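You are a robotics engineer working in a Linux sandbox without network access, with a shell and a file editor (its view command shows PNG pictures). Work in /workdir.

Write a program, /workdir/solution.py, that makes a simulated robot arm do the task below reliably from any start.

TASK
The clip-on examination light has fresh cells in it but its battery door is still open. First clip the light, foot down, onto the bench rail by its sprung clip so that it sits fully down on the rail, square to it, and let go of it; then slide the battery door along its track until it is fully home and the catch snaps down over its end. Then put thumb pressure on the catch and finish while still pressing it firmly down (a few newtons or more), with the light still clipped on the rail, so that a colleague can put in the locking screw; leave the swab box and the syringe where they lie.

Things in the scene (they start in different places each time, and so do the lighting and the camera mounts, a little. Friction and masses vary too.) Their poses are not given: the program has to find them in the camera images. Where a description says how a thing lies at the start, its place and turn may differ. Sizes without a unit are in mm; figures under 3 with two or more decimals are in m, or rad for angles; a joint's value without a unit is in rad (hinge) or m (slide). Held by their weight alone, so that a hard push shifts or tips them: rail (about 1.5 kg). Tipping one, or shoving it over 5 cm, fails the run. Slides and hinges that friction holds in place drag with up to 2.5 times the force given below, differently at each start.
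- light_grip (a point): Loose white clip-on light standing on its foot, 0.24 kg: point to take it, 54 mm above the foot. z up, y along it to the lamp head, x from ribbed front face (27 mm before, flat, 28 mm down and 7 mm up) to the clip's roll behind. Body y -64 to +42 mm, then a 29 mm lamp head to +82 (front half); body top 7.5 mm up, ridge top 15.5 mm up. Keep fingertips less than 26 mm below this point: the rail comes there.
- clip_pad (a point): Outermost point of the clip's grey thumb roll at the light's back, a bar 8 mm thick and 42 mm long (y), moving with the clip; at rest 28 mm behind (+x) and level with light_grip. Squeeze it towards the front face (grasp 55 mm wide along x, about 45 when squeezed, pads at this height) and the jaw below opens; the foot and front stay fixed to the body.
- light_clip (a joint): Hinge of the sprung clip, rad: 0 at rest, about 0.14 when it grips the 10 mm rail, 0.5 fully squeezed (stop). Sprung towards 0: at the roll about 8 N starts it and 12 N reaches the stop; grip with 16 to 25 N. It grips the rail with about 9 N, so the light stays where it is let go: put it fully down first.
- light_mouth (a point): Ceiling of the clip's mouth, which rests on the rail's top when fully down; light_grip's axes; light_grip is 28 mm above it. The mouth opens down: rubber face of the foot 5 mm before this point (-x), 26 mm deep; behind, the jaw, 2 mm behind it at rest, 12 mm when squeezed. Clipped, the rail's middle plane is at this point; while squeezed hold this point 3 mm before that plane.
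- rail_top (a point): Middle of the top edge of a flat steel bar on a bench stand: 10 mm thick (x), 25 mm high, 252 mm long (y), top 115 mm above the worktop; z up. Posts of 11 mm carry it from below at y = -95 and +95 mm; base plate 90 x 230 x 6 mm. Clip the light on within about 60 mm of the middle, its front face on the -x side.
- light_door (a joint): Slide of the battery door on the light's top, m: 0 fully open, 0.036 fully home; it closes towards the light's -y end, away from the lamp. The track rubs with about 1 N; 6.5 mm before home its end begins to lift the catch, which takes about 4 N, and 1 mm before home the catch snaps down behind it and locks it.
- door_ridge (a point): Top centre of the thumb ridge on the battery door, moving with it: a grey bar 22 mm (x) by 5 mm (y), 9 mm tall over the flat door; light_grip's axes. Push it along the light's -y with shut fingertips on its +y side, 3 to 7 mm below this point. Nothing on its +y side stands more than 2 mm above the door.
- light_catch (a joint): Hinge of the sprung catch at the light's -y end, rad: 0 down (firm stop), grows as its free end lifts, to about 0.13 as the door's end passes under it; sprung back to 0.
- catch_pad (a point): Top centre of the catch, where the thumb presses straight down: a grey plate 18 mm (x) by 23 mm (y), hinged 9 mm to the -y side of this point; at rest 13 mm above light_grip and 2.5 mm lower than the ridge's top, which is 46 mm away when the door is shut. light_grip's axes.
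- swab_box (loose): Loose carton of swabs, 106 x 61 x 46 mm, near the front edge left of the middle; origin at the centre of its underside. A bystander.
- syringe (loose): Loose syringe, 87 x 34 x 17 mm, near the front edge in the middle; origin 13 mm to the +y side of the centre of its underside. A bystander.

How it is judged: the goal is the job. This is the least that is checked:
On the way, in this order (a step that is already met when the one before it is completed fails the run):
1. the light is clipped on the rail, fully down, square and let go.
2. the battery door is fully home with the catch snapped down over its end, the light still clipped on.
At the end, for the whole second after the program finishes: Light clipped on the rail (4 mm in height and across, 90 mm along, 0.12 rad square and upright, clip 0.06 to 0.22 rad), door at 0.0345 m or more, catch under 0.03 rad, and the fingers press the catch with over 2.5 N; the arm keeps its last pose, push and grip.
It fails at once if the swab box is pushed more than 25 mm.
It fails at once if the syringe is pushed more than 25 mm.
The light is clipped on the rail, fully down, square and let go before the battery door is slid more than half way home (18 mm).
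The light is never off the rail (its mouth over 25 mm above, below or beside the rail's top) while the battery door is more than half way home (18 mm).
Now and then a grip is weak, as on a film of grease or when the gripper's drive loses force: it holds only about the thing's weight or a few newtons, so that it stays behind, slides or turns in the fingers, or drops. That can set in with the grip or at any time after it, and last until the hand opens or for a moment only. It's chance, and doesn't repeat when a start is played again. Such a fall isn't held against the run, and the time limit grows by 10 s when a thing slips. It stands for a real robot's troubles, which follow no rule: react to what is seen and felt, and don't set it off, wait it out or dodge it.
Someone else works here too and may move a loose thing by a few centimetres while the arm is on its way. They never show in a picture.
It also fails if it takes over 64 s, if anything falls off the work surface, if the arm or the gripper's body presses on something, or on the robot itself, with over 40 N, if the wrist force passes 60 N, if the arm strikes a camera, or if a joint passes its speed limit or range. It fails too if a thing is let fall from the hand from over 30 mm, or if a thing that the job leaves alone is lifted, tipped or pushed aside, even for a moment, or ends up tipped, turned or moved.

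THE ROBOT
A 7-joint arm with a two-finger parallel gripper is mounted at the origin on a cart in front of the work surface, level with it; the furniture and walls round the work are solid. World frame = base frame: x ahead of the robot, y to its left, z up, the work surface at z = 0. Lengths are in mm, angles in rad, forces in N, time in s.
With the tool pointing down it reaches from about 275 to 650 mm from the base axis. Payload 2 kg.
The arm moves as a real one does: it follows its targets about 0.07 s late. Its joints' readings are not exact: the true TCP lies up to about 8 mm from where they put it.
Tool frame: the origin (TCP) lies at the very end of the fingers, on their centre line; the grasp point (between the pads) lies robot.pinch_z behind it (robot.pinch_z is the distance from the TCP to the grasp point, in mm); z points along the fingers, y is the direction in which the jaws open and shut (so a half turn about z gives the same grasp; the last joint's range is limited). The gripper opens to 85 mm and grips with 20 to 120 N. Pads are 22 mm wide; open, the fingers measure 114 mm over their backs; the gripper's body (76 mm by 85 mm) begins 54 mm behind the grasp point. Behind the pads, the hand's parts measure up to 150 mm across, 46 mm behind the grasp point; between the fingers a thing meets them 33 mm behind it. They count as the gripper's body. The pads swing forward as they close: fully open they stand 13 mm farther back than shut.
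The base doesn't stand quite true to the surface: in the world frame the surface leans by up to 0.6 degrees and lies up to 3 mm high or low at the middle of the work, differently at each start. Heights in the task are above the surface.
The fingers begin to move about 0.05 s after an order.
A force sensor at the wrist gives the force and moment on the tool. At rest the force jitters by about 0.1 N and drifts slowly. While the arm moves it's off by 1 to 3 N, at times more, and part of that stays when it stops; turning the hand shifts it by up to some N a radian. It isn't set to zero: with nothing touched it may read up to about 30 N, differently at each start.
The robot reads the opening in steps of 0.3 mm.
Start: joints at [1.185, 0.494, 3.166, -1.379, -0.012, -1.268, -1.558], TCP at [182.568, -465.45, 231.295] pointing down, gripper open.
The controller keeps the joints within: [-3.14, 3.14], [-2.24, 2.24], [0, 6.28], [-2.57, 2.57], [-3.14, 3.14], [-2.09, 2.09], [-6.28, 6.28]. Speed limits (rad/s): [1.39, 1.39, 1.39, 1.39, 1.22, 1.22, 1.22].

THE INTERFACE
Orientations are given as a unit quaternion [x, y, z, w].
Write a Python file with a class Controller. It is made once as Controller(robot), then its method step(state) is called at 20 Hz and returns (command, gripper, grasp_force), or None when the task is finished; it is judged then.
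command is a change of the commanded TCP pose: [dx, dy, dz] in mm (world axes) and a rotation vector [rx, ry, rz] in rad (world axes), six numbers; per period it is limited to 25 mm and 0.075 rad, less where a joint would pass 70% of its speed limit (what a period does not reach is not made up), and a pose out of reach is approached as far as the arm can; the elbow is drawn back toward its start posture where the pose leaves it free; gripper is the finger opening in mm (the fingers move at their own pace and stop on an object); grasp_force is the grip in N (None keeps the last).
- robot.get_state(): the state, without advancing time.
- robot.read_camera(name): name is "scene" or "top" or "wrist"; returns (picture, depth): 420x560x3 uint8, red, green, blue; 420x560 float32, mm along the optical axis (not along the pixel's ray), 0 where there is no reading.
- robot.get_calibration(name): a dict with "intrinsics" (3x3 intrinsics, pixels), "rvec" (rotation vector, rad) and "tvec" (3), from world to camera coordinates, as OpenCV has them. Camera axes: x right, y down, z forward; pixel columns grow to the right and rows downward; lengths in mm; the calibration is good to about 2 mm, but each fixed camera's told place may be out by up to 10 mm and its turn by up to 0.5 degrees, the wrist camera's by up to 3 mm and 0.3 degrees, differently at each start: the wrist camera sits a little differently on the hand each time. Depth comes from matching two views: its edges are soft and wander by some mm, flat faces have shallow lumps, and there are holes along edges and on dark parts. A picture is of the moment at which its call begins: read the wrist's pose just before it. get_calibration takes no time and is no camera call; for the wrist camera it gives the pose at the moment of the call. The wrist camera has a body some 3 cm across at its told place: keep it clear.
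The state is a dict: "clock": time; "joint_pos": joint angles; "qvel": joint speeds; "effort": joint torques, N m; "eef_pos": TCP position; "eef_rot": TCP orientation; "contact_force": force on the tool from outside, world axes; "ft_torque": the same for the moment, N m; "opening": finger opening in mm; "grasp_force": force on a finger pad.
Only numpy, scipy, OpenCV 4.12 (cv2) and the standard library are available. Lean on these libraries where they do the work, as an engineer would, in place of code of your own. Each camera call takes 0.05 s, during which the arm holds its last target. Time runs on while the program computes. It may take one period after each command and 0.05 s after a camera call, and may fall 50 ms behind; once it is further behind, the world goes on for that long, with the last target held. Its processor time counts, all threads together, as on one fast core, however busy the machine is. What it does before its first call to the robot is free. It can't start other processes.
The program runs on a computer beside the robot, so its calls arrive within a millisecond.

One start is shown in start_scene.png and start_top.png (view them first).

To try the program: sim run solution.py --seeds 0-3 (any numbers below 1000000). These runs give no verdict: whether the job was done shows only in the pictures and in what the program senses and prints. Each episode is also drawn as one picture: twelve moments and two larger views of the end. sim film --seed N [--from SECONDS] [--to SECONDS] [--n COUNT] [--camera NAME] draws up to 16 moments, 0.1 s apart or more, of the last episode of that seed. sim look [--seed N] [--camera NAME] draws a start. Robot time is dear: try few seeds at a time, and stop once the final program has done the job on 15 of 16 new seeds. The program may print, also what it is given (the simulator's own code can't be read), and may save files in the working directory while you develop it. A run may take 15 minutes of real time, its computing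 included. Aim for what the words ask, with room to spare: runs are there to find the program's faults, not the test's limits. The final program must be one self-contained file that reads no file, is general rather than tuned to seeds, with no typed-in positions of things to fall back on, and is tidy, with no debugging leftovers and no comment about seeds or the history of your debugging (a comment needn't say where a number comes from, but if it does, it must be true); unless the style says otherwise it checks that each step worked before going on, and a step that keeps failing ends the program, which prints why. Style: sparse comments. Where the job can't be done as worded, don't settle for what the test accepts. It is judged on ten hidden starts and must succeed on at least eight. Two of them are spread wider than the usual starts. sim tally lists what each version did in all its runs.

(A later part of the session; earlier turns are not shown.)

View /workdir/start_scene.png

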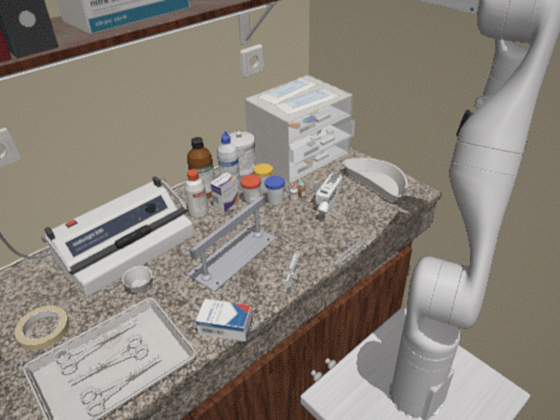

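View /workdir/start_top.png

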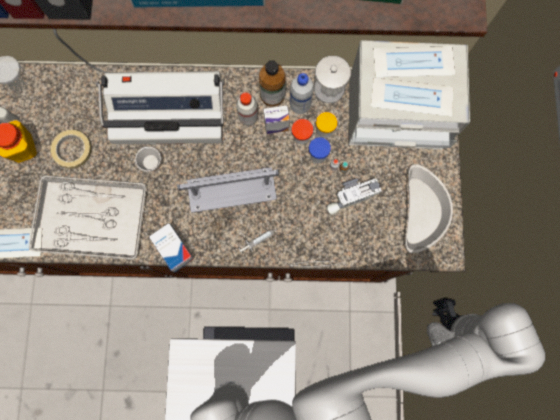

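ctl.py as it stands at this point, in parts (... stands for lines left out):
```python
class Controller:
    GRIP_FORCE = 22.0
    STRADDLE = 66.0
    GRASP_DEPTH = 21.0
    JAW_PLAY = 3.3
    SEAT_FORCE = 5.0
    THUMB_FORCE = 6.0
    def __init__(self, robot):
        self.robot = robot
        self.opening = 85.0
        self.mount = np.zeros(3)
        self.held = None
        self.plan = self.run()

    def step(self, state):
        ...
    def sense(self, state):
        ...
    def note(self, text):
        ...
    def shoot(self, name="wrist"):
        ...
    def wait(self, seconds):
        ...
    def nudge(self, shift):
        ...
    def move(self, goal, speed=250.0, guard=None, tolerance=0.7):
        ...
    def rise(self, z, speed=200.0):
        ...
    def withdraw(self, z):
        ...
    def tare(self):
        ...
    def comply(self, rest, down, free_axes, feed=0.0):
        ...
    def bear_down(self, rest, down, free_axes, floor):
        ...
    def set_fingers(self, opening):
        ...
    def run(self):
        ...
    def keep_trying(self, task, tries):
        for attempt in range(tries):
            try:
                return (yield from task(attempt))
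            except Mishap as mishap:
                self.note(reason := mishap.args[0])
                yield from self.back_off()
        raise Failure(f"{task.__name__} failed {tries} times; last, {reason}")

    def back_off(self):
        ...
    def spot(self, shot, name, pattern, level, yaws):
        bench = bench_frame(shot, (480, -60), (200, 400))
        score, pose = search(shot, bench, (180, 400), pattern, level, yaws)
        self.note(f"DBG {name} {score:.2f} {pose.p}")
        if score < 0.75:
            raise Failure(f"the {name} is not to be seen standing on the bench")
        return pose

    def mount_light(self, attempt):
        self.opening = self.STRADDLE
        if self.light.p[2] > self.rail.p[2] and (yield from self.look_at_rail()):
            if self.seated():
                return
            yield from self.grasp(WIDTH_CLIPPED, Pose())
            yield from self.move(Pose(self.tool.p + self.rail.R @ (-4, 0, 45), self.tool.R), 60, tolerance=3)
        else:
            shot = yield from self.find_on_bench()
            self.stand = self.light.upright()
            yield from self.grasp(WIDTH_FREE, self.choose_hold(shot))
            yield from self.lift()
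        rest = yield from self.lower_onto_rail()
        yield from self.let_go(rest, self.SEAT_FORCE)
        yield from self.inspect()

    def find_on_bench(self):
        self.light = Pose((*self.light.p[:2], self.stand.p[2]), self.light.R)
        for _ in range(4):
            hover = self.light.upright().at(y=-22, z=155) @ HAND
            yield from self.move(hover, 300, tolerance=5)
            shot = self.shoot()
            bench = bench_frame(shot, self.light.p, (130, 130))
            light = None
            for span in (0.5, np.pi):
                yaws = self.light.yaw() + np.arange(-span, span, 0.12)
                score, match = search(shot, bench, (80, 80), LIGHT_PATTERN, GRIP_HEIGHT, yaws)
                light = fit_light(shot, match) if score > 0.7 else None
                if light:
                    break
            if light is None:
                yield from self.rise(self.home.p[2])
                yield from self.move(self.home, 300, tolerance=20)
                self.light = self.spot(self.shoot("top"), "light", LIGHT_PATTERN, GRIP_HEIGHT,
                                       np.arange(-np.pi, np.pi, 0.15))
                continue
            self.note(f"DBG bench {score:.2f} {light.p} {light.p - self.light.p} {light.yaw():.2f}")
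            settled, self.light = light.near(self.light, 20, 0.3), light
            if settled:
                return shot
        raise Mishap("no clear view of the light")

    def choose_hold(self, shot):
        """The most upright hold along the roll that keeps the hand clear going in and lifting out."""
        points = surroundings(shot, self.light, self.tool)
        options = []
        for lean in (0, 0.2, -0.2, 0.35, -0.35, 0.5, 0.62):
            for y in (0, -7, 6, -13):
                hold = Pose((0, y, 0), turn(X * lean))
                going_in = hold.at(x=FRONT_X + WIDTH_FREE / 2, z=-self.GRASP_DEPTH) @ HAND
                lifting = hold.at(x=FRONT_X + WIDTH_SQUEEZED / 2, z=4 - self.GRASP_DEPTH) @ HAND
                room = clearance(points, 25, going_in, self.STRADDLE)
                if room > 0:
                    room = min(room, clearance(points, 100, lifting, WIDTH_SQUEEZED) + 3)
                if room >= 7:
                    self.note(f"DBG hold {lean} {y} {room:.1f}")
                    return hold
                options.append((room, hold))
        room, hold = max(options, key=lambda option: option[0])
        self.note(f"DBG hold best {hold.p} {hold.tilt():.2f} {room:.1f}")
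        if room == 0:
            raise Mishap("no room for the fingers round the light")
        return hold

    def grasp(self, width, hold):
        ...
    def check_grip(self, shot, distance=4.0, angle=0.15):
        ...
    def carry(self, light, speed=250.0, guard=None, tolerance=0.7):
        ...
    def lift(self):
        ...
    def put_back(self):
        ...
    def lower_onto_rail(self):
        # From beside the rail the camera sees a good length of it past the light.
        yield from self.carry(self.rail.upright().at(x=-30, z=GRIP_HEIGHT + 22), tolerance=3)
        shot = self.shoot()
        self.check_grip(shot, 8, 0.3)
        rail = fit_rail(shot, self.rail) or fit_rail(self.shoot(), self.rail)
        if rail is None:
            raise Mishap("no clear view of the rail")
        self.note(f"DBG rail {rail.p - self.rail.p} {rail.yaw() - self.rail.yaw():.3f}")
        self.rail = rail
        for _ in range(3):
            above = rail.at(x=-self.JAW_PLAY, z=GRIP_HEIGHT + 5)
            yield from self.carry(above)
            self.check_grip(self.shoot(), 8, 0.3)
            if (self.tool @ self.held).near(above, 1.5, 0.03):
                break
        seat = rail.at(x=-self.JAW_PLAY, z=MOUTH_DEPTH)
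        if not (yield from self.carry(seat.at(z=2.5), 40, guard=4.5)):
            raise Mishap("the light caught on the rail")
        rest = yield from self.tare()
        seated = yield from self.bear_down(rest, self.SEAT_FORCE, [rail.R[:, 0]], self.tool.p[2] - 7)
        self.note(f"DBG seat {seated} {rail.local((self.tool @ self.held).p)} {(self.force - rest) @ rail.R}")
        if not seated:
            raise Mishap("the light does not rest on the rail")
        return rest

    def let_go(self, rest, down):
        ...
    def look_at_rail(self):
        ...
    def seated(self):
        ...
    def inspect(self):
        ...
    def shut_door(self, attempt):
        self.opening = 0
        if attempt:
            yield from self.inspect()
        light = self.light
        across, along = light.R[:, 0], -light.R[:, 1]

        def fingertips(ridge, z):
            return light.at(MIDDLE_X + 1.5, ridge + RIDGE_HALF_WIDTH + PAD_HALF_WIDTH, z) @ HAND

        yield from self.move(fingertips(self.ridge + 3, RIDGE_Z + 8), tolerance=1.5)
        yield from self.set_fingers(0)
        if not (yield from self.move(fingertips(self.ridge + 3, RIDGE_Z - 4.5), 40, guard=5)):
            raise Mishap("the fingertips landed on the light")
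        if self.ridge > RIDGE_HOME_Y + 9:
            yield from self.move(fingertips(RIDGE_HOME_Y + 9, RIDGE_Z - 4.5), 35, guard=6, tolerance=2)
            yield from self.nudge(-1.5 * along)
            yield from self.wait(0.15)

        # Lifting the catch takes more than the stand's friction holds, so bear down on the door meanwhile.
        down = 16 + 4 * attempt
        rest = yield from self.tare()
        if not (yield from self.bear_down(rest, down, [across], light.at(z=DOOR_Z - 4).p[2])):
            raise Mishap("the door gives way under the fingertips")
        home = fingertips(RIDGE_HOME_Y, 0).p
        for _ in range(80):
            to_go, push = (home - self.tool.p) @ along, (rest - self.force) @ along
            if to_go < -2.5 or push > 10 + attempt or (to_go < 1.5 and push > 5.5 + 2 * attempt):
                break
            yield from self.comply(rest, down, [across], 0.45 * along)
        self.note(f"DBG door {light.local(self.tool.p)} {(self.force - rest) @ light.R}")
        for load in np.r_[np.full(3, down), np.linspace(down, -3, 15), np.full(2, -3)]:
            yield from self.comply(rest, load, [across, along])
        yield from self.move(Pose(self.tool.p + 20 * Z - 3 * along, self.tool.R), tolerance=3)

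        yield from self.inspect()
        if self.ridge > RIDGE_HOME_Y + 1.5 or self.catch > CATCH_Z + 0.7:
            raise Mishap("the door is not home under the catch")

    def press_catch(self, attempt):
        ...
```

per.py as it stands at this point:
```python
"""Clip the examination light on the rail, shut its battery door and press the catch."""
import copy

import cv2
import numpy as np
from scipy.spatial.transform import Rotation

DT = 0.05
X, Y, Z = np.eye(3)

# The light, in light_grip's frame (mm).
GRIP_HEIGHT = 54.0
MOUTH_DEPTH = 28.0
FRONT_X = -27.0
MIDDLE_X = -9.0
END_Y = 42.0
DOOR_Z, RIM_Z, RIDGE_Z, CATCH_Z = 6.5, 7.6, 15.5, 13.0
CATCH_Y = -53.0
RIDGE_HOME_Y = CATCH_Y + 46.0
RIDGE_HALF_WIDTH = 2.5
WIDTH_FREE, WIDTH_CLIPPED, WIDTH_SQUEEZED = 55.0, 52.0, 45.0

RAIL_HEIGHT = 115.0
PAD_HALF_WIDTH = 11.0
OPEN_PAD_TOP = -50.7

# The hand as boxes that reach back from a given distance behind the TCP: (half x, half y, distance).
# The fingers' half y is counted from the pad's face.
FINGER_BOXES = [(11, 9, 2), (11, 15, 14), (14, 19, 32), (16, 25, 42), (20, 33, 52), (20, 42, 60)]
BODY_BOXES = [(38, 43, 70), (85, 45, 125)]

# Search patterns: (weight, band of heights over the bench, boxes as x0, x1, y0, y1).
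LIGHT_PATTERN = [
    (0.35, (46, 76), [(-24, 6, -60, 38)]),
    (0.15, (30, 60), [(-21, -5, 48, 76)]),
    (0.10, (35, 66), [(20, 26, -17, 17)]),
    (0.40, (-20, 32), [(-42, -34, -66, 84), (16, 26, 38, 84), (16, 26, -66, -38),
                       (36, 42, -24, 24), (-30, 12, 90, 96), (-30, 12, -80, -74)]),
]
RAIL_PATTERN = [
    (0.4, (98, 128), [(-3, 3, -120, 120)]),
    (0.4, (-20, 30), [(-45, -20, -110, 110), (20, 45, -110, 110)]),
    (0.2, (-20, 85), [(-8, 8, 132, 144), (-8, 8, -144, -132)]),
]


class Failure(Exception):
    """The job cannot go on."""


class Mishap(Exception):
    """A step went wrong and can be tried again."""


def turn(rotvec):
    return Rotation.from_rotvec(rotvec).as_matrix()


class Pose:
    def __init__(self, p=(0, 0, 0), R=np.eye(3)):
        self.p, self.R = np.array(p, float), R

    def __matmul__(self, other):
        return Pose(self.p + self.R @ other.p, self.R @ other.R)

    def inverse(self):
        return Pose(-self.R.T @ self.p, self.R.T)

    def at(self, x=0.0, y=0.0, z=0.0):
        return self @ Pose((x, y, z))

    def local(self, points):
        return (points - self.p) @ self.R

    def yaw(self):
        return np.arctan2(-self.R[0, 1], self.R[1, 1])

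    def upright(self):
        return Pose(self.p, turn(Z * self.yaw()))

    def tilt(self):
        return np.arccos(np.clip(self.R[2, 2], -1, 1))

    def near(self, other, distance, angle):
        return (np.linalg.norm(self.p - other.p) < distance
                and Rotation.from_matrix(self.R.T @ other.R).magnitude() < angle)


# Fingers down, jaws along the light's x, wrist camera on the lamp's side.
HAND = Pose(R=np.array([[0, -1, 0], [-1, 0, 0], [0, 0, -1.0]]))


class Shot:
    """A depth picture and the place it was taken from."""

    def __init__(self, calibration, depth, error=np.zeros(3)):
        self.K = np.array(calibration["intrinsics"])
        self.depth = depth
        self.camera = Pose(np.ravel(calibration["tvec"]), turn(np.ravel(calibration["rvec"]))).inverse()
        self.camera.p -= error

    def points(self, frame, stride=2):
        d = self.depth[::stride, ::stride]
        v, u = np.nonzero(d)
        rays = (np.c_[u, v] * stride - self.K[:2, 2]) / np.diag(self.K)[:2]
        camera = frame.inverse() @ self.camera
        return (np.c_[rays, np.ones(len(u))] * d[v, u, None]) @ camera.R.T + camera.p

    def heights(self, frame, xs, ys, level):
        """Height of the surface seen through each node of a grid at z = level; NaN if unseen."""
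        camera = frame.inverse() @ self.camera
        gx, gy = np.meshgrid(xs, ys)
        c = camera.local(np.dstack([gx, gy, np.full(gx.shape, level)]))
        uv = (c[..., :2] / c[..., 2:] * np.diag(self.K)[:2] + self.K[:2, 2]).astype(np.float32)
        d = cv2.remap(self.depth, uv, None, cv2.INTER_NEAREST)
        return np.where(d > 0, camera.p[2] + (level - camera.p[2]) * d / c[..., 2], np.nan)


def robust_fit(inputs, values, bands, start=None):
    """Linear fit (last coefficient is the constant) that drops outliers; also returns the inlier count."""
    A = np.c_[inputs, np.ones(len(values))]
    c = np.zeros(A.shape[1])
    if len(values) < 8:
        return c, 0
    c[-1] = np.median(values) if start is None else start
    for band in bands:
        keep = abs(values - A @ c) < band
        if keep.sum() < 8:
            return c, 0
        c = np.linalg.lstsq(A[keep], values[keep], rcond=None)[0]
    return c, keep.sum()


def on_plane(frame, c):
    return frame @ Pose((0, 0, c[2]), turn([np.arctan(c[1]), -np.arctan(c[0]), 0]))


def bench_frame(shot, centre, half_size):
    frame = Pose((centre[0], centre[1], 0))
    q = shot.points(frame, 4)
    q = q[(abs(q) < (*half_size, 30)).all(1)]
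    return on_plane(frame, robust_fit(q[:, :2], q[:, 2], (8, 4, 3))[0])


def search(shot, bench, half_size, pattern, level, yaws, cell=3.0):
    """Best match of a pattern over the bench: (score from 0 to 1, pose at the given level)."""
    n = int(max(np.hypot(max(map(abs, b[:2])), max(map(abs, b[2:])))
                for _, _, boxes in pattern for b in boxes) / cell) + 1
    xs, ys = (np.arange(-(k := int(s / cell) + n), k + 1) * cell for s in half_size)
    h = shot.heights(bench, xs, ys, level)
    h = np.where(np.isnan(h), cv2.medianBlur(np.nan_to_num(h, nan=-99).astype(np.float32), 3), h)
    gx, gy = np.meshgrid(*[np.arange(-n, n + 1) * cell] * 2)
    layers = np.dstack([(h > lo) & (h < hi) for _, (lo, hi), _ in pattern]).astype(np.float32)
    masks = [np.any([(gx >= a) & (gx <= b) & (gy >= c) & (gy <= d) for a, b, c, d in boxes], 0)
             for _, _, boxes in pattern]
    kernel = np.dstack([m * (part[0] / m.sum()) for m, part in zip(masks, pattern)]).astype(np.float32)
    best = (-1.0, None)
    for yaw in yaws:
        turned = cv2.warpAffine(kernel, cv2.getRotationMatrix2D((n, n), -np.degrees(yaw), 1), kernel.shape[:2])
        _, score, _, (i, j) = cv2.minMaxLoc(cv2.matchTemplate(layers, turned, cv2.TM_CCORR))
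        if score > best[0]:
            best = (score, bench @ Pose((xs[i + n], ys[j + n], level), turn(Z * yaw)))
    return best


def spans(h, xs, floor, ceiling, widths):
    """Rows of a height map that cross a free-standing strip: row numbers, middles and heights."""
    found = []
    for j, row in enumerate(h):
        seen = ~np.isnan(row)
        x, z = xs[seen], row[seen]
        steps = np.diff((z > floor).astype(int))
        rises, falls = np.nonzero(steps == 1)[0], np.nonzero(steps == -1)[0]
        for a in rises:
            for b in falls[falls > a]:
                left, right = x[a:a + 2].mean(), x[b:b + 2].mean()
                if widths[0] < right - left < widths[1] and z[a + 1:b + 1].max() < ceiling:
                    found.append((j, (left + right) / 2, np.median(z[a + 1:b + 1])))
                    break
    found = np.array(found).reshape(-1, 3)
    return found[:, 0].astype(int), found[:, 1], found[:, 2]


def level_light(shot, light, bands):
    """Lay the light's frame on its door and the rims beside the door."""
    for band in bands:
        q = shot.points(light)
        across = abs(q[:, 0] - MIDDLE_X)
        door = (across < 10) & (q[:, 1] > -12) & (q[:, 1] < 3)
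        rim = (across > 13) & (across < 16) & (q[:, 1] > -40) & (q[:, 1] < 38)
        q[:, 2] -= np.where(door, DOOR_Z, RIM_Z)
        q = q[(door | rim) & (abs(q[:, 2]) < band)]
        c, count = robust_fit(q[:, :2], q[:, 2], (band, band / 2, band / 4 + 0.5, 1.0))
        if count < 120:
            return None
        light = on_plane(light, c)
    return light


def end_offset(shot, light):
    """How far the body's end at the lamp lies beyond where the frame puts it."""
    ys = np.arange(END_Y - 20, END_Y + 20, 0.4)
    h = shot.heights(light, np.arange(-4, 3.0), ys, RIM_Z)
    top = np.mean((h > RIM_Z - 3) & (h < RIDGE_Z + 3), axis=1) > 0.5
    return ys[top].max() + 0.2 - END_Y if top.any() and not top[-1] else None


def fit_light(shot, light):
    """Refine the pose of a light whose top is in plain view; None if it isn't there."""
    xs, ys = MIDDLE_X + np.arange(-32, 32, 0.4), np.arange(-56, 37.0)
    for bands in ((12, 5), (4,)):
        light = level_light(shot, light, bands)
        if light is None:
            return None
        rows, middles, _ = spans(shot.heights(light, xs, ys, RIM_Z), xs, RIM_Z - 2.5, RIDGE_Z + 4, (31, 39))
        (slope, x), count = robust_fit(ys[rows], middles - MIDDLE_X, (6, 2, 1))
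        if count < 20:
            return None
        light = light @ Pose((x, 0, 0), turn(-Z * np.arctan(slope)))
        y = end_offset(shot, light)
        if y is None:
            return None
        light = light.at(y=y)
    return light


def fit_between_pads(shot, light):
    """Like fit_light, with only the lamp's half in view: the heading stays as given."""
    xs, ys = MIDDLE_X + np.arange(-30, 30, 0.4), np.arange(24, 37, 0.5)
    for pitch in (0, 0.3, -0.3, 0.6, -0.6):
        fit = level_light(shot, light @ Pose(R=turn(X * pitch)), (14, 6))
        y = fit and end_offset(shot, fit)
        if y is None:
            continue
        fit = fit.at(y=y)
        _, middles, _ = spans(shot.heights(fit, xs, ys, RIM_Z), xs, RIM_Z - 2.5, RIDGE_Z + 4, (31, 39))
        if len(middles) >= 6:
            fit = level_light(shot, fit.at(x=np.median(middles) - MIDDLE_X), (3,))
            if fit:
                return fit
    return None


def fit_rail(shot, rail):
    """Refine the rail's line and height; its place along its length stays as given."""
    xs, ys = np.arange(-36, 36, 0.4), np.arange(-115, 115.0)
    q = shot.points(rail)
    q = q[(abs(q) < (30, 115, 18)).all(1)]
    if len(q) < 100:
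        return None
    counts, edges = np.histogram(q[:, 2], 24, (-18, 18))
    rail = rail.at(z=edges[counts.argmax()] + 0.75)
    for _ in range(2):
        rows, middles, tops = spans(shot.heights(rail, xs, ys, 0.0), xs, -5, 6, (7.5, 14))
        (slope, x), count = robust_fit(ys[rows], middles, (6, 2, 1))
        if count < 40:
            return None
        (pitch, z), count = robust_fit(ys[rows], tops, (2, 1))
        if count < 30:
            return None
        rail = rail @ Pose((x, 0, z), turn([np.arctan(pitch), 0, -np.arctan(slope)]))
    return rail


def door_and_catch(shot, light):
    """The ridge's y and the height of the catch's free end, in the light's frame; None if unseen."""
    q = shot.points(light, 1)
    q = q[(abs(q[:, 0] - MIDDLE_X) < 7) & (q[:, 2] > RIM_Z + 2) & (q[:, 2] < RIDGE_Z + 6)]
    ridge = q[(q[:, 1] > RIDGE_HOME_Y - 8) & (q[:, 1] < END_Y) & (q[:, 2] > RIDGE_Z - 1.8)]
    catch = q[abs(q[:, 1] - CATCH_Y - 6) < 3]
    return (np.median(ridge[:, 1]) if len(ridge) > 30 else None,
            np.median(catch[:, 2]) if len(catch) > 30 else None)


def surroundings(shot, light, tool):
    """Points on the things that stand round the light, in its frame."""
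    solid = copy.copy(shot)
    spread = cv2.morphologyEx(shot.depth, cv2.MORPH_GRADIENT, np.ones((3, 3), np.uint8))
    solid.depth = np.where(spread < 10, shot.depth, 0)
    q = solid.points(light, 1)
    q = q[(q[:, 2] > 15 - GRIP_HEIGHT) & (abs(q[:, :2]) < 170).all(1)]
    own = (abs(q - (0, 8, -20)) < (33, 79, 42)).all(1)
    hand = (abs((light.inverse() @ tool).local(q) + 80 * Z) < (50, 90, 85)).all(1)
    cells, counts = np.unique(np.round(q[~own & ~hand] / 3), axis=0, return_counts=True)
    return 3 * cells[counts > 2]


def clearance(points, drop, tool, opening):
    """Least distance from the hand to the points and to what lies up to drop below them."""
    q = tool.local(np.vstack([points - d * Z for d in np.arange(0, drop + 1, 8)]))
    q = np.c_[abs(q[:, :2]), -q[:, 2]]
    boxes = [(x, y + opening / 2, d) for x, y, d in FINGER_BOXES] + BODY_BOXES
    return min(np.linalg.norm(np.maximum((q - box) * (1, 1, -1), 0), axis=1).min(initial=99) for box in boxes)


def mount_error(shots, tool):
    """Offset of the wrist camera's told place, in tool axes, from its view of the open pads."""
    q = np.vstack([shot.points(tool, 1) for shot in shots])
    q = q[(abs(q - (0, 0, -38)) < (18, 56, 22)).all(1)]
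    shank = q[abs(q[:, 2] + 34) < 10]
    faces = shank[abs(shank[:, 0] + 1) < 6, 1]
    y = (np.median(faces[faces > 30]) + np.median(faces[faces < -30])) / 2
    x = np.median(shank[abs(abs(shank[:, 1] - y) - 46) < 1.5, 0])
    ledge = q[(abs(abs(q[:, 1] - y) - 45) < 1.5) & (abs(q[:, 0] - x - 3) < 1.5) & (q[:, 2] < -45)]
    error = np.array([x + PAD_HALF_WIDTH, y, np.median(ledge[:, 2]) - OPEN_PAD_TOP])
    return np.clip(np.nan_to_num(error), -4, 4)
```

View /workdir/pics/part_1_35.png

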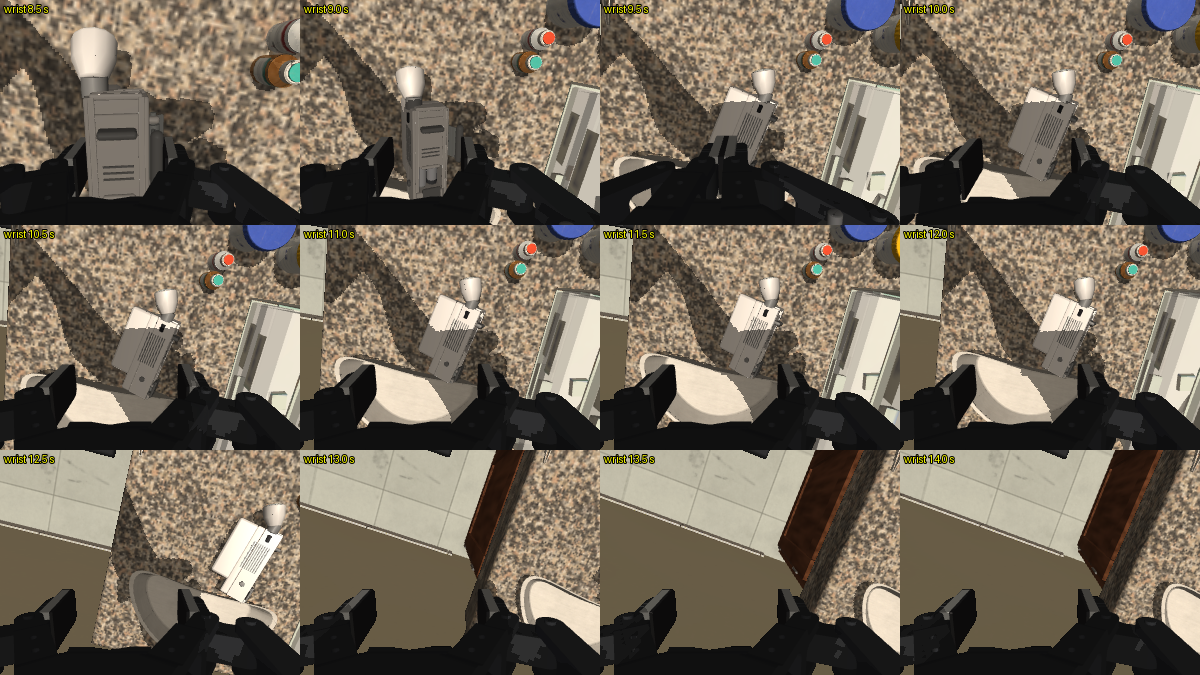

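```bash
cd /workdir; python3 - <<'E'
import re
s=open('ctl.py').read()
a=s.index("    def find_on_bench("); b=s.index("    def choose_hold(")
s=s[:a]+'''    def find_on_bench(self):
        """Hover over the light until it is seen right below; returns that view."""
        self.light = Pose((*self.light.p[:2], self.stand.p[2]), self.light.R)
        surveyed = False
        for _ in range(4):
            yield from self.move(self.light.upright().at(y=-22, z=155) @ HAND, 300, tolerance=5)
            shot = self.shoot()
            light = light_near(shot, self.light)
            if light:
                settled, self.light = light.near(self.light, 20, 0.3), light
                if settled:
                    return shot
            elif surveyed:
                raise Failure("the light is not standing on its foot")
            else:
                yield from self.rise(self.home.p[2])
                yield from self.move(self.home, 300, tolerance=20)
                self.light, surveyed = spot_light(self.shoot("top")), True
        raise Mishap("the light does not stay in one place")

'''+s[b:]
a=s.index("    def spot("); b=s.index("    def mount_light(")
s=s[:a]+s[b:]
s=re.sub(r'        self.rail = self.spot\(.*\n.*\n','''        self.rail = spot_rail(shot)
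        self.light = self.stand = spot_light(shot)
''',s)
s=s.replace('''        seated = yield from self.bear_down(rest, self.SEAT_FORCE, [rail.R[:, 0]], self.tool.p[2] - 7)
''','''        if not (yield from self.bear_down(rest, self.SEAT_FORCE, [rail.R[:, 0]], self.tool.p[2] - 7)):
''').replace("        if not seated:\n","")
s=s.replace('''                options.append((room, hold))
        room, hold = max(options, key=lambda option: option[0])
''','''                if room > 0:
                    options.append((room - 4 * abs(lean), hold))
''').replace('''        if room == 0:
            raise Mishap("no room for the fingers round the light")
        return hold
''','''        if not options:
            raise Mishap("no room for the fingers round the light")
        return max(options, key=lambda option: option[0])[1]
''')
s=''.join(l for l in s.splitlines(True) if 'DBG' not in l)
s=s.replace('''        self.held = None
        self.plan''','''        self.held = None
        self.state = self.tool = self.force = self.home = None
        self.rail = self.light = self.stand = self.ridge = self.catch = None
        self.plan''')
s=s.replace("takes more than the stand's friction holds","can take more than the stand's friction holds")
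s=s.replace('''                self.note(reason := mishap.args[0])''','''                reason = str(mishap)
                self.note(reason)''')
open('ctl2.py','w').write(s)
p=open('per.py').read()
p=p.replace('''def spans(''','''def spot(shot, name, pattern, level, yaws):
    bench = bench_frame(shot, WORK_CENTRE, WORK_HALF_SIZE)
    score, pose = search(shot, bench, WORK_HALF_SIZE, pattern, level, yaws)
    if score < 0.72:
        raise Failure(f"the {name} is not to be seen standing on the bench")
    return pose


def spot_rail(shot):
    return spot(shot, "rail", RAIL_PATTERN, RAIL_HEIGHT, np.arange(-1.3, 1.3, 0.04))


def spot_light(shot):
    return spot(shot, "light", LIGHT_PATTERN, GRIP_HEIGHT, np.arange(-np.pi, np.pi, 0.15))


def spans(''')
p=p.replace('''def fit_between_pads(''','''def light_near(shot, guess):
    bench = bench_frame(shot, guess.p, (130, 130))
    for span in (0.5, np.pi):
        yaws = guess.yaw() + np.arange(-span, span, 0.12)
        score, match = search(shot, bench, (80, 80), LIGHT_PATTERN, GRIP_HEIGHT, yaws)
        light = fit_light(shot, match) if score > 0.7 else None
        if light:
            return light
    return None


def fit_between_pads(''')
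p=p.replace('''RAIL_HEIGHT = 115.0
''','''RAIL_HEIGHT = 115.0
WORK_CENTRE, WORK_HALF_SIZE = (480, -60), (180, 400)

''')
open('solution.py','w').write(p+s)
E
cat solution.py; awk 'length>120' solution.py
```

```text
"""Clip the examination light on the rail, shut its battery door and press the catch."""
import copy

import cv2
import numpy as np
from scipy.spatial.transform import Rotation

DT = 0.05
X, Y, Z = np.eye(3)

# The light, in light_grip's frame (mm).
GRIP_HEIGHT = 54.0
MOUTH_DEPTH = 28.0
FRONT_X = -27.0
MIDDLE_X = -9.0
END_Y = 42.0
DOOR_Z, RIM_Z, RIDGE_Z, CATCH_Z = 6.5, 7.6, 15.5, 13.0
CATCH_Y = -53.0
RIDGE_HOME_Y = CATCH_Y + 46.0
RIDGE_HALF_WIDTH = 2.5
WIDTH_FREE, WIDTH_CLIPPED, WIDTH_SQUEEZED = 55.0, 52.0, 45.0

RAIL_HEIGHT = 115.0
WORK_CENTRE, WORK_HALF_SIZE = (480, -60), (180, 400)

PAD_HALF_WIDTH = 11.0
OPEN_PAD_TOP = -50.7

# The hand as boxes that reach back from a given distance behind the TCP: (half x, half y, distance).
# The fingers' half y is counted from the pad's face.
FINGER_BOXES = [(11, 9, 2), (11, 15, 14), (14, 19, 32), (16, 25, 42), (20, 33, 52), (20, 42, 60)]
BODY_BOXES = [(38, 43, 70), (85, 45, 125)]

# Search patterns: (weight, band of heights over the bench, boxes as x0, x1, y0, y1).
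LIGHT_PATTERN = [
    (0.35, (46, 76), [(-24, 6, -60, 38)]),
    (0.15, (30, 60), [(-21, -5, 48, 76)]),
    (0.10, (35, 66), [(20, 26, -17, 17)]),
    (0.40, (-20, 32), [(-42, -34, -66, 84), (16, 26, 38, 84), (16, 26, -66, -38),
                       (36, 42, -24, 24), (-30, 12, 90, 96), (-30, 12, -80, -74)]),
]
RAIL_PATTERN = [
    (0.4, (98, 128), [(-3, 3, -120, 120)]),
    (0.4, (-20, 30), [(-45, -20, -110, 110), (20, 45, -110, 110)]),
    (0.2, (-20, 85), [(-8, 8, 132, 144), (-8, 8, -144, -132)]),
]


class Failure(Exception):
    """The job cannot go on."""


class Mishap(Exception):
    """A step went wrong and can be tried again."""


def turn(rotvec):
    return Rotation.from_rotvec(rotvec).as_matrix()


class Pose:
    def __init__(self, p=(0, 0, 0), R=np.eye(3)):
        self.p, self.R = np.array(p, float), R

    def __matmul__(self, other):
        return Pose(self.p + self.R @ other.p, self.R @ other.R)

    def inverse(self):
        return Pose(-self.R.T @ self.p, self.R.T)

    def at(self, x=0.0, y=0.0, z=0.0):
        return self @ Pose((x, y, z))

    def local(self, points):
        return (points - self.p) @ self.R

    def yaw(self):
        return np.arctan2(-self.R[0, 1], self.R[1, 1])

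    def upright(self):
        return Pose(self.p, turn(Z * self.yaw()))

    def tilt(self):
        return np.arccos(np.clip(self.R[2, 2], -1, 1))

    def near(self, other, distance, angle):
        return (np.linalg.norm(self.p - other.p) < distance
                and Rotation.from_matrix(self.R.T @ other.R).magnitude() < angle)


# Fingers down, jaws along the light's x, wrist camera on the lamp's side.
HAND = Pose(R=np.array([[0, -1, 0], [-1, 0, 0], [0, 0, -1.0]]))


class Shot:
    """A depth picture and the place it was taken from."""

    def __init__(self, calibration, depth, error=np.zeros(3)):
        self.K = np.array(calibration["intrinsics"])
        self.depth = depth
        self.camera = Pose(np.ravel(calibration["tvec"]), turn(np.ravel(calibration["rvec"]))).inverse()
        self.camera.p -= error

    def points(self, frame, stride=2):
        d = self.depth[::stride, ::stride]
        v, u = np.nonzero(d)
        rays = (np.c_[u, v] * stride - self.K[:2, 2]) / np.diag(self.K)[:2]
        camera = frame.inverse() @ self.camera
        return (np.c_[rays, np.ones(len(u))] * d[v, u, None]) @ camera.R.T + camera.p

    def heights(self, frame, xs, ys, level):
        """Height of the surface seen through each node of a grid at z = level; NaN if unseen."""
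        camera = frame.inverse() @ self.camera
        gx, gy = np.meshgrid(xs, ys)
        c = camera.local(np.dstack([gx, gy, np.full(gx.shape, level)]))
        uv = (c[..., :2] / c[..., 2:] * np.diag(self.K)[:2] + self.K[:2, 2]).astype(np.float32)
        d = cv2.remap(self.depth, uv, None, cv2.INTER_NEAREST)
        return np.where(d > 0, camera.p[2] + (level - camera.p[2]) * d / c[..., 2], np.nan)


def robust_fit(inputs, values, bands, start=None):
    """Linear fit (last coefficient is the constant) that drops outliers; also returns the inlier count."""
    A = np.c_[inputs, np.ones(len(values))]
    c = np.zeros(A.shape[1])
    if len(values) < 8:
        return c, 0
    c[-1] = np.median(values) if start is None else start
    for band in bands:
        keep = abs(values - A @ c) < band
        if keep.sum() < 8:
            return c, 0
        c = np.linalg.lstsq(A[keep], values[keep], rcond=None)[0]
    return c, keep.sum()


def on_plane(frame, c):
    return frame @ Pose((0, 0, c[2]), turn([np.arctan(c[1]), -np.arctan(c[0]), 0]))


def bench_frame(shot, centre, half_size):
    frame = Pose((centre[0], centre[1], 0))
    q = shot.points(frame, 4)
    q = q[(abs(q) < (*half_size, 30)).all(1)]
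    return on_plane(frame, robust_fit(q[:, :2], q[:, 2], (8, 4, 3))[0])


def search(shot, bench, half_size, pattern, level, yaws, cell=3.0):
    """Best match of a pattern over the bench: (score from 0 to 1, pose at the given level)."""
    n = int(max(np.hypot(max(map(abs, b[:2])), max(map(abs, b[2:])))
                for _, _, boxes in pattern for b in boxes) / cell) + 1
    xs, ys = (np.arange(-(k := int(s / cell) + n), k + 1) * cell for s in half_size)
    h = shot.heights(bench, xs, ys, level)
    h = np.where(np.isnan(h), cv2.medianBlur(np.nan_to_num(h, nan=-99).astype(np.float32), 3), h)
    gx, gy = np.meshgrid(*[np.arange(-n, n + 1) * cell] * 2)
    layers = np.dstack([(h > lo) & (h < hi) for _, (lo, hi), _ in pattern]).astype(np.float32)
    masks = [np.any([(gx >= a) & (gx <= b) & (gy >= c) & (gy <= d) for a, b, c, d in boxes], 0)
             for _, _, boxes in pattern]
    kernel = np.dstack([m * (part[0] / m.sum()) for m, part in zip(masks, pattern)]).astype(np.float32)
    best = (-1.0, None)
    for yaw in yaws:
        turned = cv2.warpAffine(kernel, cv2.getRotationMatrix2D((n, n), -np.degrees(yaw), 1), kernel.shape[:2])
        _, score, _, (i, j) = cv2.minMaxLoc(cv2.matchTemplate(layers, turned, cv2.TM_CCORR))
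        if score > best[0]:
            best = (score, bench @ Pose((xs[i + n], ys[j + n], level), turn(Z * yaw)))
    return best


def spot(shot, name, pattern, level, yaws):
    bench = bench_frame(shot, WORK_CENTRE, WORK_HALF_SIZE)
    score, pose = search(shot, bench, WORK_HALF_SIZE, pattern, level, yaws)
    if score < 0.72:
        raise Failure(f"the {name} is not to be seen standing on the bench")
    return pose


def spot_rail(shot):
    return spot(shot, "rail", RAIL_PATTERN, RAIL_HEIGHT, np.arange(-1.3, 1.3, 0.04))


def spot_light(shot):
    return spot(shot, "light", LIGHT_PATTERN, GRIP_HEIGHT, np.arange(-np.pi, np.pi, 0.15))


def spans(h, xs, floor, ceiling, widths):
    """Rows of a height map that cross a free-standing strip: row numbers, middles and heights."""
    found = []
    for j, row in enumerate(h):
        seen = ~np.isnan(row)
        x, z = xs[seen], row[seen]
        steps = np.diff((z > floor).astype(int))
        rises, falls = np.nonzero(steps == 1)[0], np.nonzero(steps == -1)[0]
        for a in rises:
            for b in falls[falls > a]:
                left, right = x[a:a + 2].mean(), x[b:b + 2].mean()
                if widths[0] < right - left < widths[1] and z[a + 1:b + 1].max() < ceiling:
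                    found.append((j, (left + right) / 2, np.median(z[a + 1:b + 1])))
                    break
    found = np.array(found).reshape(-1, 3)
    return found[:, 0].astype(int), found[:, 1], found[:, 2]


def level_light(shot, light, bands):
    """Lay the light's frame on its door and the rims beside the door."""
    for band in bands:
        q = shot.points(light)
        across = abs(q[:, 0] - MIDDLE_X)
        door = (across < 10) & (q[:, 1] > -12) & (q[:, 1] < 3)
        rim = (across > 13) & (across < 16) & (q[:, 1] > -40) & (q[:, 1] < 38)
        q[:, 2] -= np.where(door, DOOR_Z, RIM_Z)
        q = q[(door | rim) & (abs(q[:, 2]) < band)]
        c, count = robust_fit(q[:, :2], q[:, 2], (band, band / 2, band / 4 + 0.5, 1.0))
        if count < 120:
            return None
        light = on_plane(light, c)
    return light


def end_offset(shot, light):
    """How far the body's end at the lamp lies beyond where the frame puts it."""
    ys = np.arange(END_Y - 20, END_Y + 20, 0.4)
    h = shot.heights(light, np.arange(-4, 3.0), ys, RIM_Z)
    top = np.mean((h > RIM_Z - 3) & (h < RIDGE_Z + 3), axis=1) > 0.5
    return ys[top].max() + 0.2 - END_Y if top.any() and not top[-1] else None


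def fit_light(shot, light):
    """Refine the pose of a light whose top is in plain view; None if it isn't there."""
    xs, ys = MIDDLE_X + np.arange(-32, 32, 0.4), np.arange(-56, 37.0)
    for bands in ((12, 5), (4,)):
        light = level_light(shot, light, bands)
        if light is None:
            return None
        rows, middles, _ = spans(shot.heights(light, xs, ys, RIM_Z), xs, RIM_Z - 2.5, RIDGE_Z + 4, (31, 39))
        (slope, x), count = robust_fit(ys[rows], middles - MIDDLE_X, (6, 2, 1))
        if count < 20:
            return None
        light = light @ Pose((x, 0, 0), turn(-Z * np.arctan(slope)))
        y = end_offset(shot, light)
        if y is None:
            return None
        light = light.at(y=y)
    return light


def light_near(shot, guess):
    bench = bench_frame(shot, guess.p, (130, 130))
    for span in (0.5, np.pi):
        yaws = guess.yaw() + np.arange(-span, span, 0.12)
        score, match = search(shot, bench, (80, 80), LIGHT_PATTERN, GRIP_HEIGHT, yaws)
        light = fit_light(shot, match) if score > 0.7 else None
        if light:
            return light
    return None


def fit_between_pads(shot, light):
    """Like fit_light, with only the lamp's half in view: the heading stays as given."""
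    xs, ys = MIDDLE_X + np.arange(-30, 30, 0.4), np.arange(24, 37, 0.5)
    for pitch in (0, 0.3, -0.3, 0.6, -0.6):
        fit = level_light(shot, light @ Pose(R=turn(X * pitch)), (14, 6))
        y = fit and end_offset(shot, fit)
        if y is None:
            continue
        fit = fit.at(y=y)
        _, middles, _ = spans(shot.heights(fit, xs, ys, RIM_Z), xs, RIM_Z - 2.5, RIDGE_Z + 4, (31, 39))
        if len(middles) >= 6:
            fit = level_light(shot, fit.at(x=np.median(middles) - MIDDLE_X), (3,))
            if fit:
                return fit
    return None


def fit_rail(shot, rail):
    """Refine the rail's line and height; its place along its length stays as given."""
    xs, ys = np.arange(-36, 36, 0.4), np.arange(-115, 115.0)
    q = shot.points(rail)
    q = q[(abs(q) < (30, 115, 18)).all(1)]
    if len(q) < 100:
        return None
    counts, edges = np.histogram(q[:, 2], 24, (-18, 18))
    rail = rail.at(z=edges[counts.argmax()] + 0.75)
    for _ in range(2):
        rows, middles, tops = spans(shot.heights(rail, xs, ys, 0.0), xs, -5, 6, (7.5, 14))
        (slope, x), count = robust_fit(ys[rows], middles, (6, 2, 1))
        if count < 40:
            return None
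        (pitch, z), count = robust_fit(ys[rows], tops, (2, 1))
        if count < 30:
            return None
        rail = rail @ Pose((x, 0, z), turn([np.arctan(pitch), 0, -np.arctan(slope)]))
    return rail


def door_and_catch(shot, light):
    """The ridge's y and the height of the catch's free end, in the light's frame; None if unseen."""
    q = shot.points(light, 1)
    q = q[(abs(q[:, 0] - MIDDLE_X) < 7) & (q[:, 2] > RIM_Z + 2) & (q[:, 2] < RIDGE_Z + 6)]
    ridge = q[(q[:, 1] > RIDGE_HOME_Y - 8) & (q[:, 1] < END_Y) & (q[:, 2] > RIDGE_Z - 1.8)]
    catch = q[abs(q[:, 1] - CATCH_Y - 6) < 3]
    return (np.median(ridge[:, 1]) if len(ridge) > 30 else None,
            np.median(catch[:, 2]) if len(catch) > 30 else None)


def surroundings(shot, light, tool):
    """Points on the things that stand round the light, in its frame."""
    solid = copy.copy(shot)
    spread = cv2.morphologyEx(shot.depth, cv2.MORPH_GRADIENT, np.ones((3, 3), np.uint8))
    solid.depth = np.where(spread < 10, shot.depth, 0)
    q = solid.points(light, 1)
    q = q[(q[:, 2] > 15 - GRIP_HEIGHT) & (abs(q[:, :2]) < 170).all(1)]
    own = (abs(q - (0, 8, -20)) < (33, 79, 42)).all(1)
    hand = (abs((light.inverse() @ tool).local(q) + 80 * Z) < (50, 90, 85)).all(1)
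    cells, counts = np.unique(np.round(q[~own & ~hand] / 3), axis=0, return_counts=True)
    return 3 * cells[counts > 2]


def clearance(points, drop, tool, opening):
    """Least distance from the hand to the points and to what lies up to drop below them."""
    q = tool.local(np.vstack([points - d * Z for d in np.arange(0, drop + 1, 8)]))
    q = np.c_[abs(q[:, :2]), -q[:, 2]]
    boxes = [(x, y + opening / 2, d) for x, y, d in FINGER_BOXES] + BODY_BOXES
    return min(np.linalg.norm(np.maximum((q - box) * (1, 1, -1), 0), axis=1).min(initial=99) for box in boxes)


def mount_error(shots, tool):
    """Offset of the wrist camera's told place, in tool axes, from its view of the open pads."""
    q = np.vstack([shot.points(tool, 1) for shot in shots])
    q = q[(abs(q - (0, 0, -38)) < (18, 56, 22)).all(1)]
    shank = q[abs(q[:, 2] + 34) < 10]
    faces = shank[abs(shank[:, 0] + 1) < 6, 1]
    y = (np.median(faces[faces > 30]) + np.median(faces[faces < -30])) / 2
    x = np.median(shank[abs(abs(shank[:, 1] - y) - 46) < 1.5, 0])
    ledge = q[(abs(abs(q[:, 1] - y) - 45) < 1.5) & (abs(q[:, 0] - x - 3) < 1.5) & (q[:, 2] < -45)]
    error = np.array([x + PAD_HALF_WIDTH, y, np.median(ledge[:, 2]) - OPEN_PAD_TOP])
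    return np.clip(np.nan_to_num(error), -4, 4)


class Controller:
    GRIP_FORCE = 22.0
    STRADDLE = 66.0
    GRASP_DEPTH = 21.0
    JAW_PLAY = 3.3
    SEAT_FORCE = 5.0
    THUMB_FORCE = 6.0

    def __init__(self, robot):
        self.robot = robot
        self.opening = 85.0
        self.mount = np.zeros(3)
        self.held = None
        self.state = self.tool = self.force = self.home = None
        self.rail = self.light = self.stand = self.ridge = self.catch = None
        self.plan = self.run()

    def step(self, state):
        self.sense(state)
        try:
            command = next(self.plan)
        except StopIteration:
            return None
        except Failure as failure:
            self.note(f"giving up: {failure}")
            return None
        return command, self.opening, self.GRIP_FORCE

    def sense(self, state):
        self.state = state
        self.tool = Pose(state["eef_pos"], Rotation.from_quat(state["eef_rot"]).as_matrix())
        self.force = np.array(state["contact_force"])

    def note(self, text):
        print(f"{self.state['clock']:5.1f} s  {text}")

    def shoot(self, name="wrist"):
        self.sense(self.robot.get_state())
        calibration = self.robot.get_calibration(name)
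        error = self.tool.R @ self.mount if name == "wrist" else np.zeros(3)
        return Shot(calibration, self.robot.read_camera(name)[1], error)

    # Motion

    def wait(self, seconds):
        for _ in range(round(seconds / DT)):
            yield np.zeros(6)

    def nudge(self, shift):
        yield np.r_[shift, 0, 0, 0]
< truncated lines 388-408 >
...    if self.tool.p[2] < z:
            yield from self.move(Pose((*self.tool.p[:2], z), self.tool.R), speed, tolerance=3)

    def withdraw(self, z):
        """Back out along the fingers up to the given height."""
        if self.tool.p[2] < z:
            yield from self.move(self.tool.at(z=(z - self.tool.p[2]) / self.tool.R[2, 2]), 200, tolerance=3)

    def tare(self):
        readings = []
        for _ in range(3):
            yield np.zeros(6)
            readings.append(self.force)
        return np.mean(readings, axis=0)

    def comply(self, rest, down, free_axes, feed=0.0):
        """One period of force control: bear down, and give way along the free axes."""
        force = self.force - rest
        shift = feed + Z * np.clip(0.09 * (force[2] - down), -0.5, 0.8)
        for axis in free_axes:
            shift = shift + axis * np.clip(0.12 * force @ axis, -0.5, 0.5)
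        yield from self.nudge(shift)

    def bear_down(self, rest, down, free_axes, floor):
        """Lower the hand until it presses with the given force; False if it gets to the floor first."""
        for _ in range(120):
            if (self.force - rest)[2] > 0.9 * down:
                return True
            if self.tool.p[2] < floor:
                break
            yield from self.comply(rest, down, free_axes)
        return False

    def set_fingers(self, opening):
        self.opening = opening
        yield from self.wait(0.1)
        for _ in range(40):
            before = self.state["opening"]
            yield from self.wait(0.1)
            if abs(self.state["opening"] - before) < 0.4:
                return

    # The job

    def run(self):
        self.mount = mount_error([self.shoot(), self.shoot()], self.tool)
        self.home = self.tool
        shot = self.shoot("top")
        self.rail = spot_rail(shot)
        self.light = self.stand = spot_light(shot)
        yield from self.keep_trying(self.mount_light, 5)
        self.note("light clipped on")
        yield from self.keep_trying(self.shut_door, 4)
        self.note("door shut")
        yield from self.keep_trying(self.press_catch, 3)
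        self.note("done: light on the rail, door home, catch pressed")

    def keep_trying(self, task, tries):
        for attempt in range(tries):
            try:
                return (yield from task(attempt))
            except Mishap as mishap:
                reason = str(mishap)
                self.note(reason)
                yield from self.back_off()
        raise Failure(f"{task.__name__} failed {tries} times; last, {reason}")

    def back_off(self):
        if self.held:
            seat = self.rail.local((self.tool @ self.held).p)
            if abs(seat[0]) < 12 and abs(seat[1]) < 60 and 15 < seat[2] < GRIP_HEIGHT - 6:
                yield from self.let_go((yield from self.tare()), 0)
            else:
                yield from self.put_back()
        yield from self.withdraw(self.rail.p[2] + 60)

    def mount_light(self, attempt):
        self.opening = self.STRADDLE
        if self.light.p[2] > self.rail.p[2] and (yield from self.look_at_rail()):
            if self.seated():
                return
            yield from self.grasp(WIDTH_CLIPPED, Pose())
            yield from self.move(Pose(self.tool.p + self.rail.R @ (-4, 0, 45), self.tool.R), 60, tolerance=3)
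        else:
            shot = yield from self.find_on_bench()
            self.stand = self.light.upright()
            yield from self.grasp(WIDTH_FREE, self.choose_hold(shot))
            yield from self.lift()
        rest = yield from self.lower_onto_rail()
        yield from self.let_go(rest, self.SEAT_FORCE)
        yield from self.inspect()

    def find_on_bench(self):
        """Hover over the light until it is seen right below; returns that view."""
        self.light = Pose((*self.light.p[:2], self.stand.p[2]), self.light.R)
        surveyed = False
        for _ in range(4):
            yield from self.move(self.light.upright().at(y=-22, z=155) @ HAND, 300, tolerance=5)
            shot = self.shoot()
            light = light_near(shot, self.light)
            if light:
                settled, self.light = light.near(self.light, 20, 0.3), light
                if settled:
                    return shot
            elif surveyed:
                raise Failure("the light is not standing on its foot")
            else:
                yield from self.rise(self.home.p[2])
                yield from self.move(self.home, 300, tolerance=20)
                self.light, surveyed = spot_light(self.shoot("top")), True
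        raise Mishap("the light does not stay in one place")

    def choose_hold(self, shot):
        """The most upright hold along the roll that keeps the hand clear going in and lifting out."""
        points = surroundings(shot, self.light, self.tool)
        options = []
        for lean in (0, 0.2, -0.2, 0.35, -0.35, 0.5, 0.62):
            for y in (0, -7, 6, -13):
                hold = Pose((0, y, 0), turn(X * lean))
                going_in = hold.at(x=FRONT_X + WIDTH_FREE / 2, z=-self.GRASP_DEPTH) @ HAND
                lifting = hold.at(x=FRONT_X + WIDTH_SQUEEZED / 2, z=4 - self.GRASP_DEPTH) @ HAND
                room = clearance(points, 25, going_in, self.STRADDLE)
                if room > 0:
                    room = min(room, clearance(points, 100, lifting, WIDTH_SQUEEZED) + 3)
                if room >= 7:
                    return hold
                if room > 0:
                    options.append((room - 4 * abs(lean), hold))
        if not options:
            raise Mishap("no room for the fingers round the light")
        return max(options, key=lambda option: option[0])[1]

    def grasp(self, width, hold):
        hold = hold.at(x=FRONT_X + width / 2)
        for height, speed, guard in ((90, 250, None), (32, 120, 8)):
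            if not (yield from self.move(self.light @ hold.at(z=height) @ HAND, speed, guard, tolerance=3)):
                raise Mishap("touched something above the light")
            light = fit_light(self.shoot(), self.light)
            if light is None or not light.near(self.light, 6, 0.12):
                raise Mishap("the light has moved")
            self.light = light
        if not (yield from self.move(light @ hold.at(z=-self.GRASP_DEPTH) @ HAND, 70, guard=7)):
            raise Mishap("touched something beside the light")
        light = fit_between_pads(self.shoot(), light)
        if light is None or not light.near(self.light, 5, 0.15):
            raise Mishap("the light is not between the fingers")

        # The front pad stands still while the other takes the roll, which rises as it swings in.
        yield from self.set_fingers(width + 1)
        travel = width - WIDTH_SQUEEZED
        for share in np.arange(1, 9) / 8:
            self.opening = width - travel * share
            yield from self.nudge(light.R @ (-0.5, 0, 0.35) * travel / 8)
        yield from self.set_fingers(0)
        self.held = self.tool.inverse() @ light
        self.check_grip(self.shoot(), 8, 0.25)

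    def check_grip(self, shot, distance=4.0, angle=0.15):
        """Measure how the light sits in the hand; a shift beyond the given bounds is a slip."""
        before = self.held
        light = fit_between_pads(shot, self.tool @ before)
        if light is None:
            raise Mishap("the light has slipped out of view")
        self.held = self.tool.inverse() @ light
        if abs(self.state["opening"] - WIDTH_SQUEEZED) > 2.5:
            raise Mishap("the clip is not squeezed open")
        if not self.held.near(before, distance, angle):
            raise Mishap("the light has slipped in the fingers")

    def carry(self, light, speed=250.0, guard=None, tolerance=0.7):
        return (yield from self.move(light @ self.held.inverse(), speed, guard, tolerance))

    def lift(self):
        yield from self.rise(self.tool.p[2] + 10, 60)
        self.check_grip(self.shoot())
        clear = Pose((*self.stand.p[:2], self.rail.p[2] + GRIP_HEIGHT + 25), self.stand.R)
        yield from self.carry(clear, tolerance=5)
        self.check_grip(self.shoot())

    def put_back(self):
        """Stand the light where it was taken from, if it is still in the hand, and open."""
        if self.state["opening"] > 20:
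            if np.linalg.norm((self.tool.p - self.stand.p)[:2]) > 25:
                yield from self.rise(self.rail.p[2] + GRIP_HEIGHT + 15, 120)
                height = (self.tool @ self.held).p[2] - self.stand.p[2]
                yield from self.carry(self.stand.at(z=height), tolerance=5)
            if (self.tool @ self.held).p[2] > self.stand.p[2] + 25:
                yield from self.carry(self.stand.at(z=20), 150, guard=8, tolerance=5)
                light = fit_between_pads(self.shoot(), self.tool @ self.held)
                self.held = self.tool.inverse() @ light if light else self.held
            if (self.tool @ self.held).p[2] > self.stand.p[2] + 3:
                yield from self.carry(self.stand.at(z=3), 40, guard=5, tolerance=2)
            rest = yield from self.tare()
            yield from self.bear_down(rest, 4, (), self.tool.p[2] - 8)
            for opening in np.linspace(self.state["opening"], WIDTH_FREE + 1, 8):
                self.opening = opening
                yield from self.wait(DT)
        self.held, self.light = None, self.stand
        yield from self.set_fingers(self.STRADDLE)

    def lower_onto_rail(self):
        # From beside the rail the camera sees a good length of it past the light.
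        yield from self.carry(self.rail.upright().at(x=-30, z=GRIP_HEIGHT + 22), tolerance=3)
        shot = self.shoot()
        self.check_grip(shot, 8, 0.3)
        rail = fit_rail(shot, self.rail) or fit_rail(self.shoot(), self.rail)
        if rail is None:
            raise Mishap("no clear view of the rail")
        self.rail = rail
        for _ in range(3):
            above = rail.at(x=-self.JAW_PLAY, z=GRIP_HEIGHT + 5)
            yield from self.carry(above)
            self.check_grip(self.shoot(), 8, 0.3)
            if (self.tool @ self.held).near(above, 1.5, 0.03):
                break
        seat = rail.at(x=-self.JAW_PLAY, z=MOUTH_DEPTH)
        if not (yield from self.carry(seat.at(z=2.5), 40, guard=4.5)):
            raise Mishap("the light caught on the rail")
        rest = yield from self.tare()
        if not (yield from self.bear_down(rest, self.SEAT_FORCE, [rail.R[:, 0]], self.tool.p[2] - 7)):
            raise Mishap("the light does not rest on the rail")
        return rest

    def let_go(self, rest, down):
        # The hand follows the closing jaw so that the rail isn't dragged.
        across, width = self.rail.R[:, 0], self.state["opening"]
        if WIDTH_SQUEEZED - 3 < width < WIDTH_CLIPPED:
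            step = (WIDTH_CLIPPED + 1 - width) / 12
            for k in range(1, 13):
                self.opening = width + k * step
                yield from self.comply(rest, down, [across], 0.8 * step * across)
        yield from self.set_fingers(self.STRADDLE)
        self.held, self.light = None, self.rail.at(z=MOUTH_DEPTH)
        yield from self.withdraw(self.light.p[2] + 30)

    def look_at_rail(self):
        """Measure the light on the rail, its door and its catch from above; False if it isn't there."""
        yield from self.move(self.light.upright().at(x=MIDDLE_X, y=CATCH_Y, z=100) @ HAND, tolerance=3)
        for z, pitch in ((0, 0), (0, 0), (14, 0), (10, 0.25), (10, -0.25)):
            shot = self.shoot()
            light = fit_light(shot, self.light @ Pose((0, 0, z), turn(X * pitch)))
            if light:
                self.light = light
                self.ridge, self.catch = door_and_catch(shot, light)
                if self.ridge is not None and self.catch is not None:
                    return True
        return False

    def seated(self):
        seat = self.rail.inverse() @ self.light
        return abs(seat.p[2] - MOUTH_DEPTH) < 2 and seat.tilt() < 0.06

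    def inspect(self):
        if not (yield from self.look_at_rail()):
            raise Mishap("the light is not to be seen on the rail")
        if not self.seated():
            raise Mishap("the light is not fully down on the rail")

    def shut_door(self, attempt):
        self.opening = 0
        if attempt:
            yield from self.inspect()
        light = self.light
        across, along = light.R[:, 0], -light.R[:, 1]

        def fingertips(ridge, z):
            return light.at(MIDDLE_X + 1.5, ridge + RIDGE_HALF_WIDTH + PAD_HALF_WIDTH, z) @ HAND

        yield from self.move(fingertips(self.ridge + 3, RIDGE_Z + 8), tolerance=1.5)
        yield from self.set_fingers(0)
        if not (yield from self.move(fingertips(self.ridge + 3, RIDGE_Z - 4.5), 40, guard=5)):
            raise Mishap("the fingertips landed on the light")
        if self.ridge > RIDGE_HOME_Y + 9:
            yield from self.move(fingertips(RIDGE_HOME_Y + 9, RIDGE_Z - 4.5), 35, guard=6, tolerance=2)
            yield from self.nudge(-1.5 * along)
            yield from self.wait(0.15)

        # Lifting the catch can take more than the stand's friction holds, so bear down on the door meanwhile.
        down = 16 + 4 * attempt
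        rest = yield from self.tare()
        if not (yield from self.bear_down(rest, down, [across], light.at(z=DOOR_Z - 4).p[2])):
            raise Mishap("the door gives way under the fingertips")
        home = fingertips(RIDGE_HOME_Y, 0).p
        for _ in range(80):
            to_go, push = (home - self.tool.p) @ along, (rest - self.force) @ along
            if to_go < -2.5 or push > 10 + attempt or (to_go < 1.5 and push > 5.5 + 2 * attempt):
                break
            yield from self.comply(rest, down, [across], 0.45 * along)
        for load in np.r_[np.full(3, down), np.linspace(down, -3, 15), np.full(2, -3)]:
            yield from self.comply(rest, load, [across, along])
        yield from self.move(Pose(self.tool.p + 20 * Z - 3 * along, self.tool.R), tolerance=3)

        yield from self.inspect()
        if self.ridge > RIDGE_HOME_Y + 1.5 or self.catch > CATCH_Z + 0.7:
            raise Mishap("the door is not home under the catch")

    def press_catch(self, attempt):
        if attempt:
            yield from self.inspect()
        pad = self.light.at(x=MIDDLE_X + 2, y=CATCH_Y + 2, z=CATCH_Z)
        if not (yield from self.move(pad.at(z=3) @ HAND, 150, guard=10)):
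            raise Mishap("touched something above the catch")
        rest = yield from self.tare()
        axes = self.light.R.T[:2]
        if (yield from self.bear_down(rest, self.THUMB_FORCE, axes, pad.p[2] - 3.5)):
            for _ in range(10):
                yield from self.comply(rest, self.THUMB_FORCE, axes)
            yield from self.wait(0.5)
        if (self.force - rest)[2] < 0.7 * self.THUMB_FORCE or abs(self.tool.p[2] - pad.p[2]) > 3.5:
            raise Mishap("the catch does not take the thumb's pressure")
```

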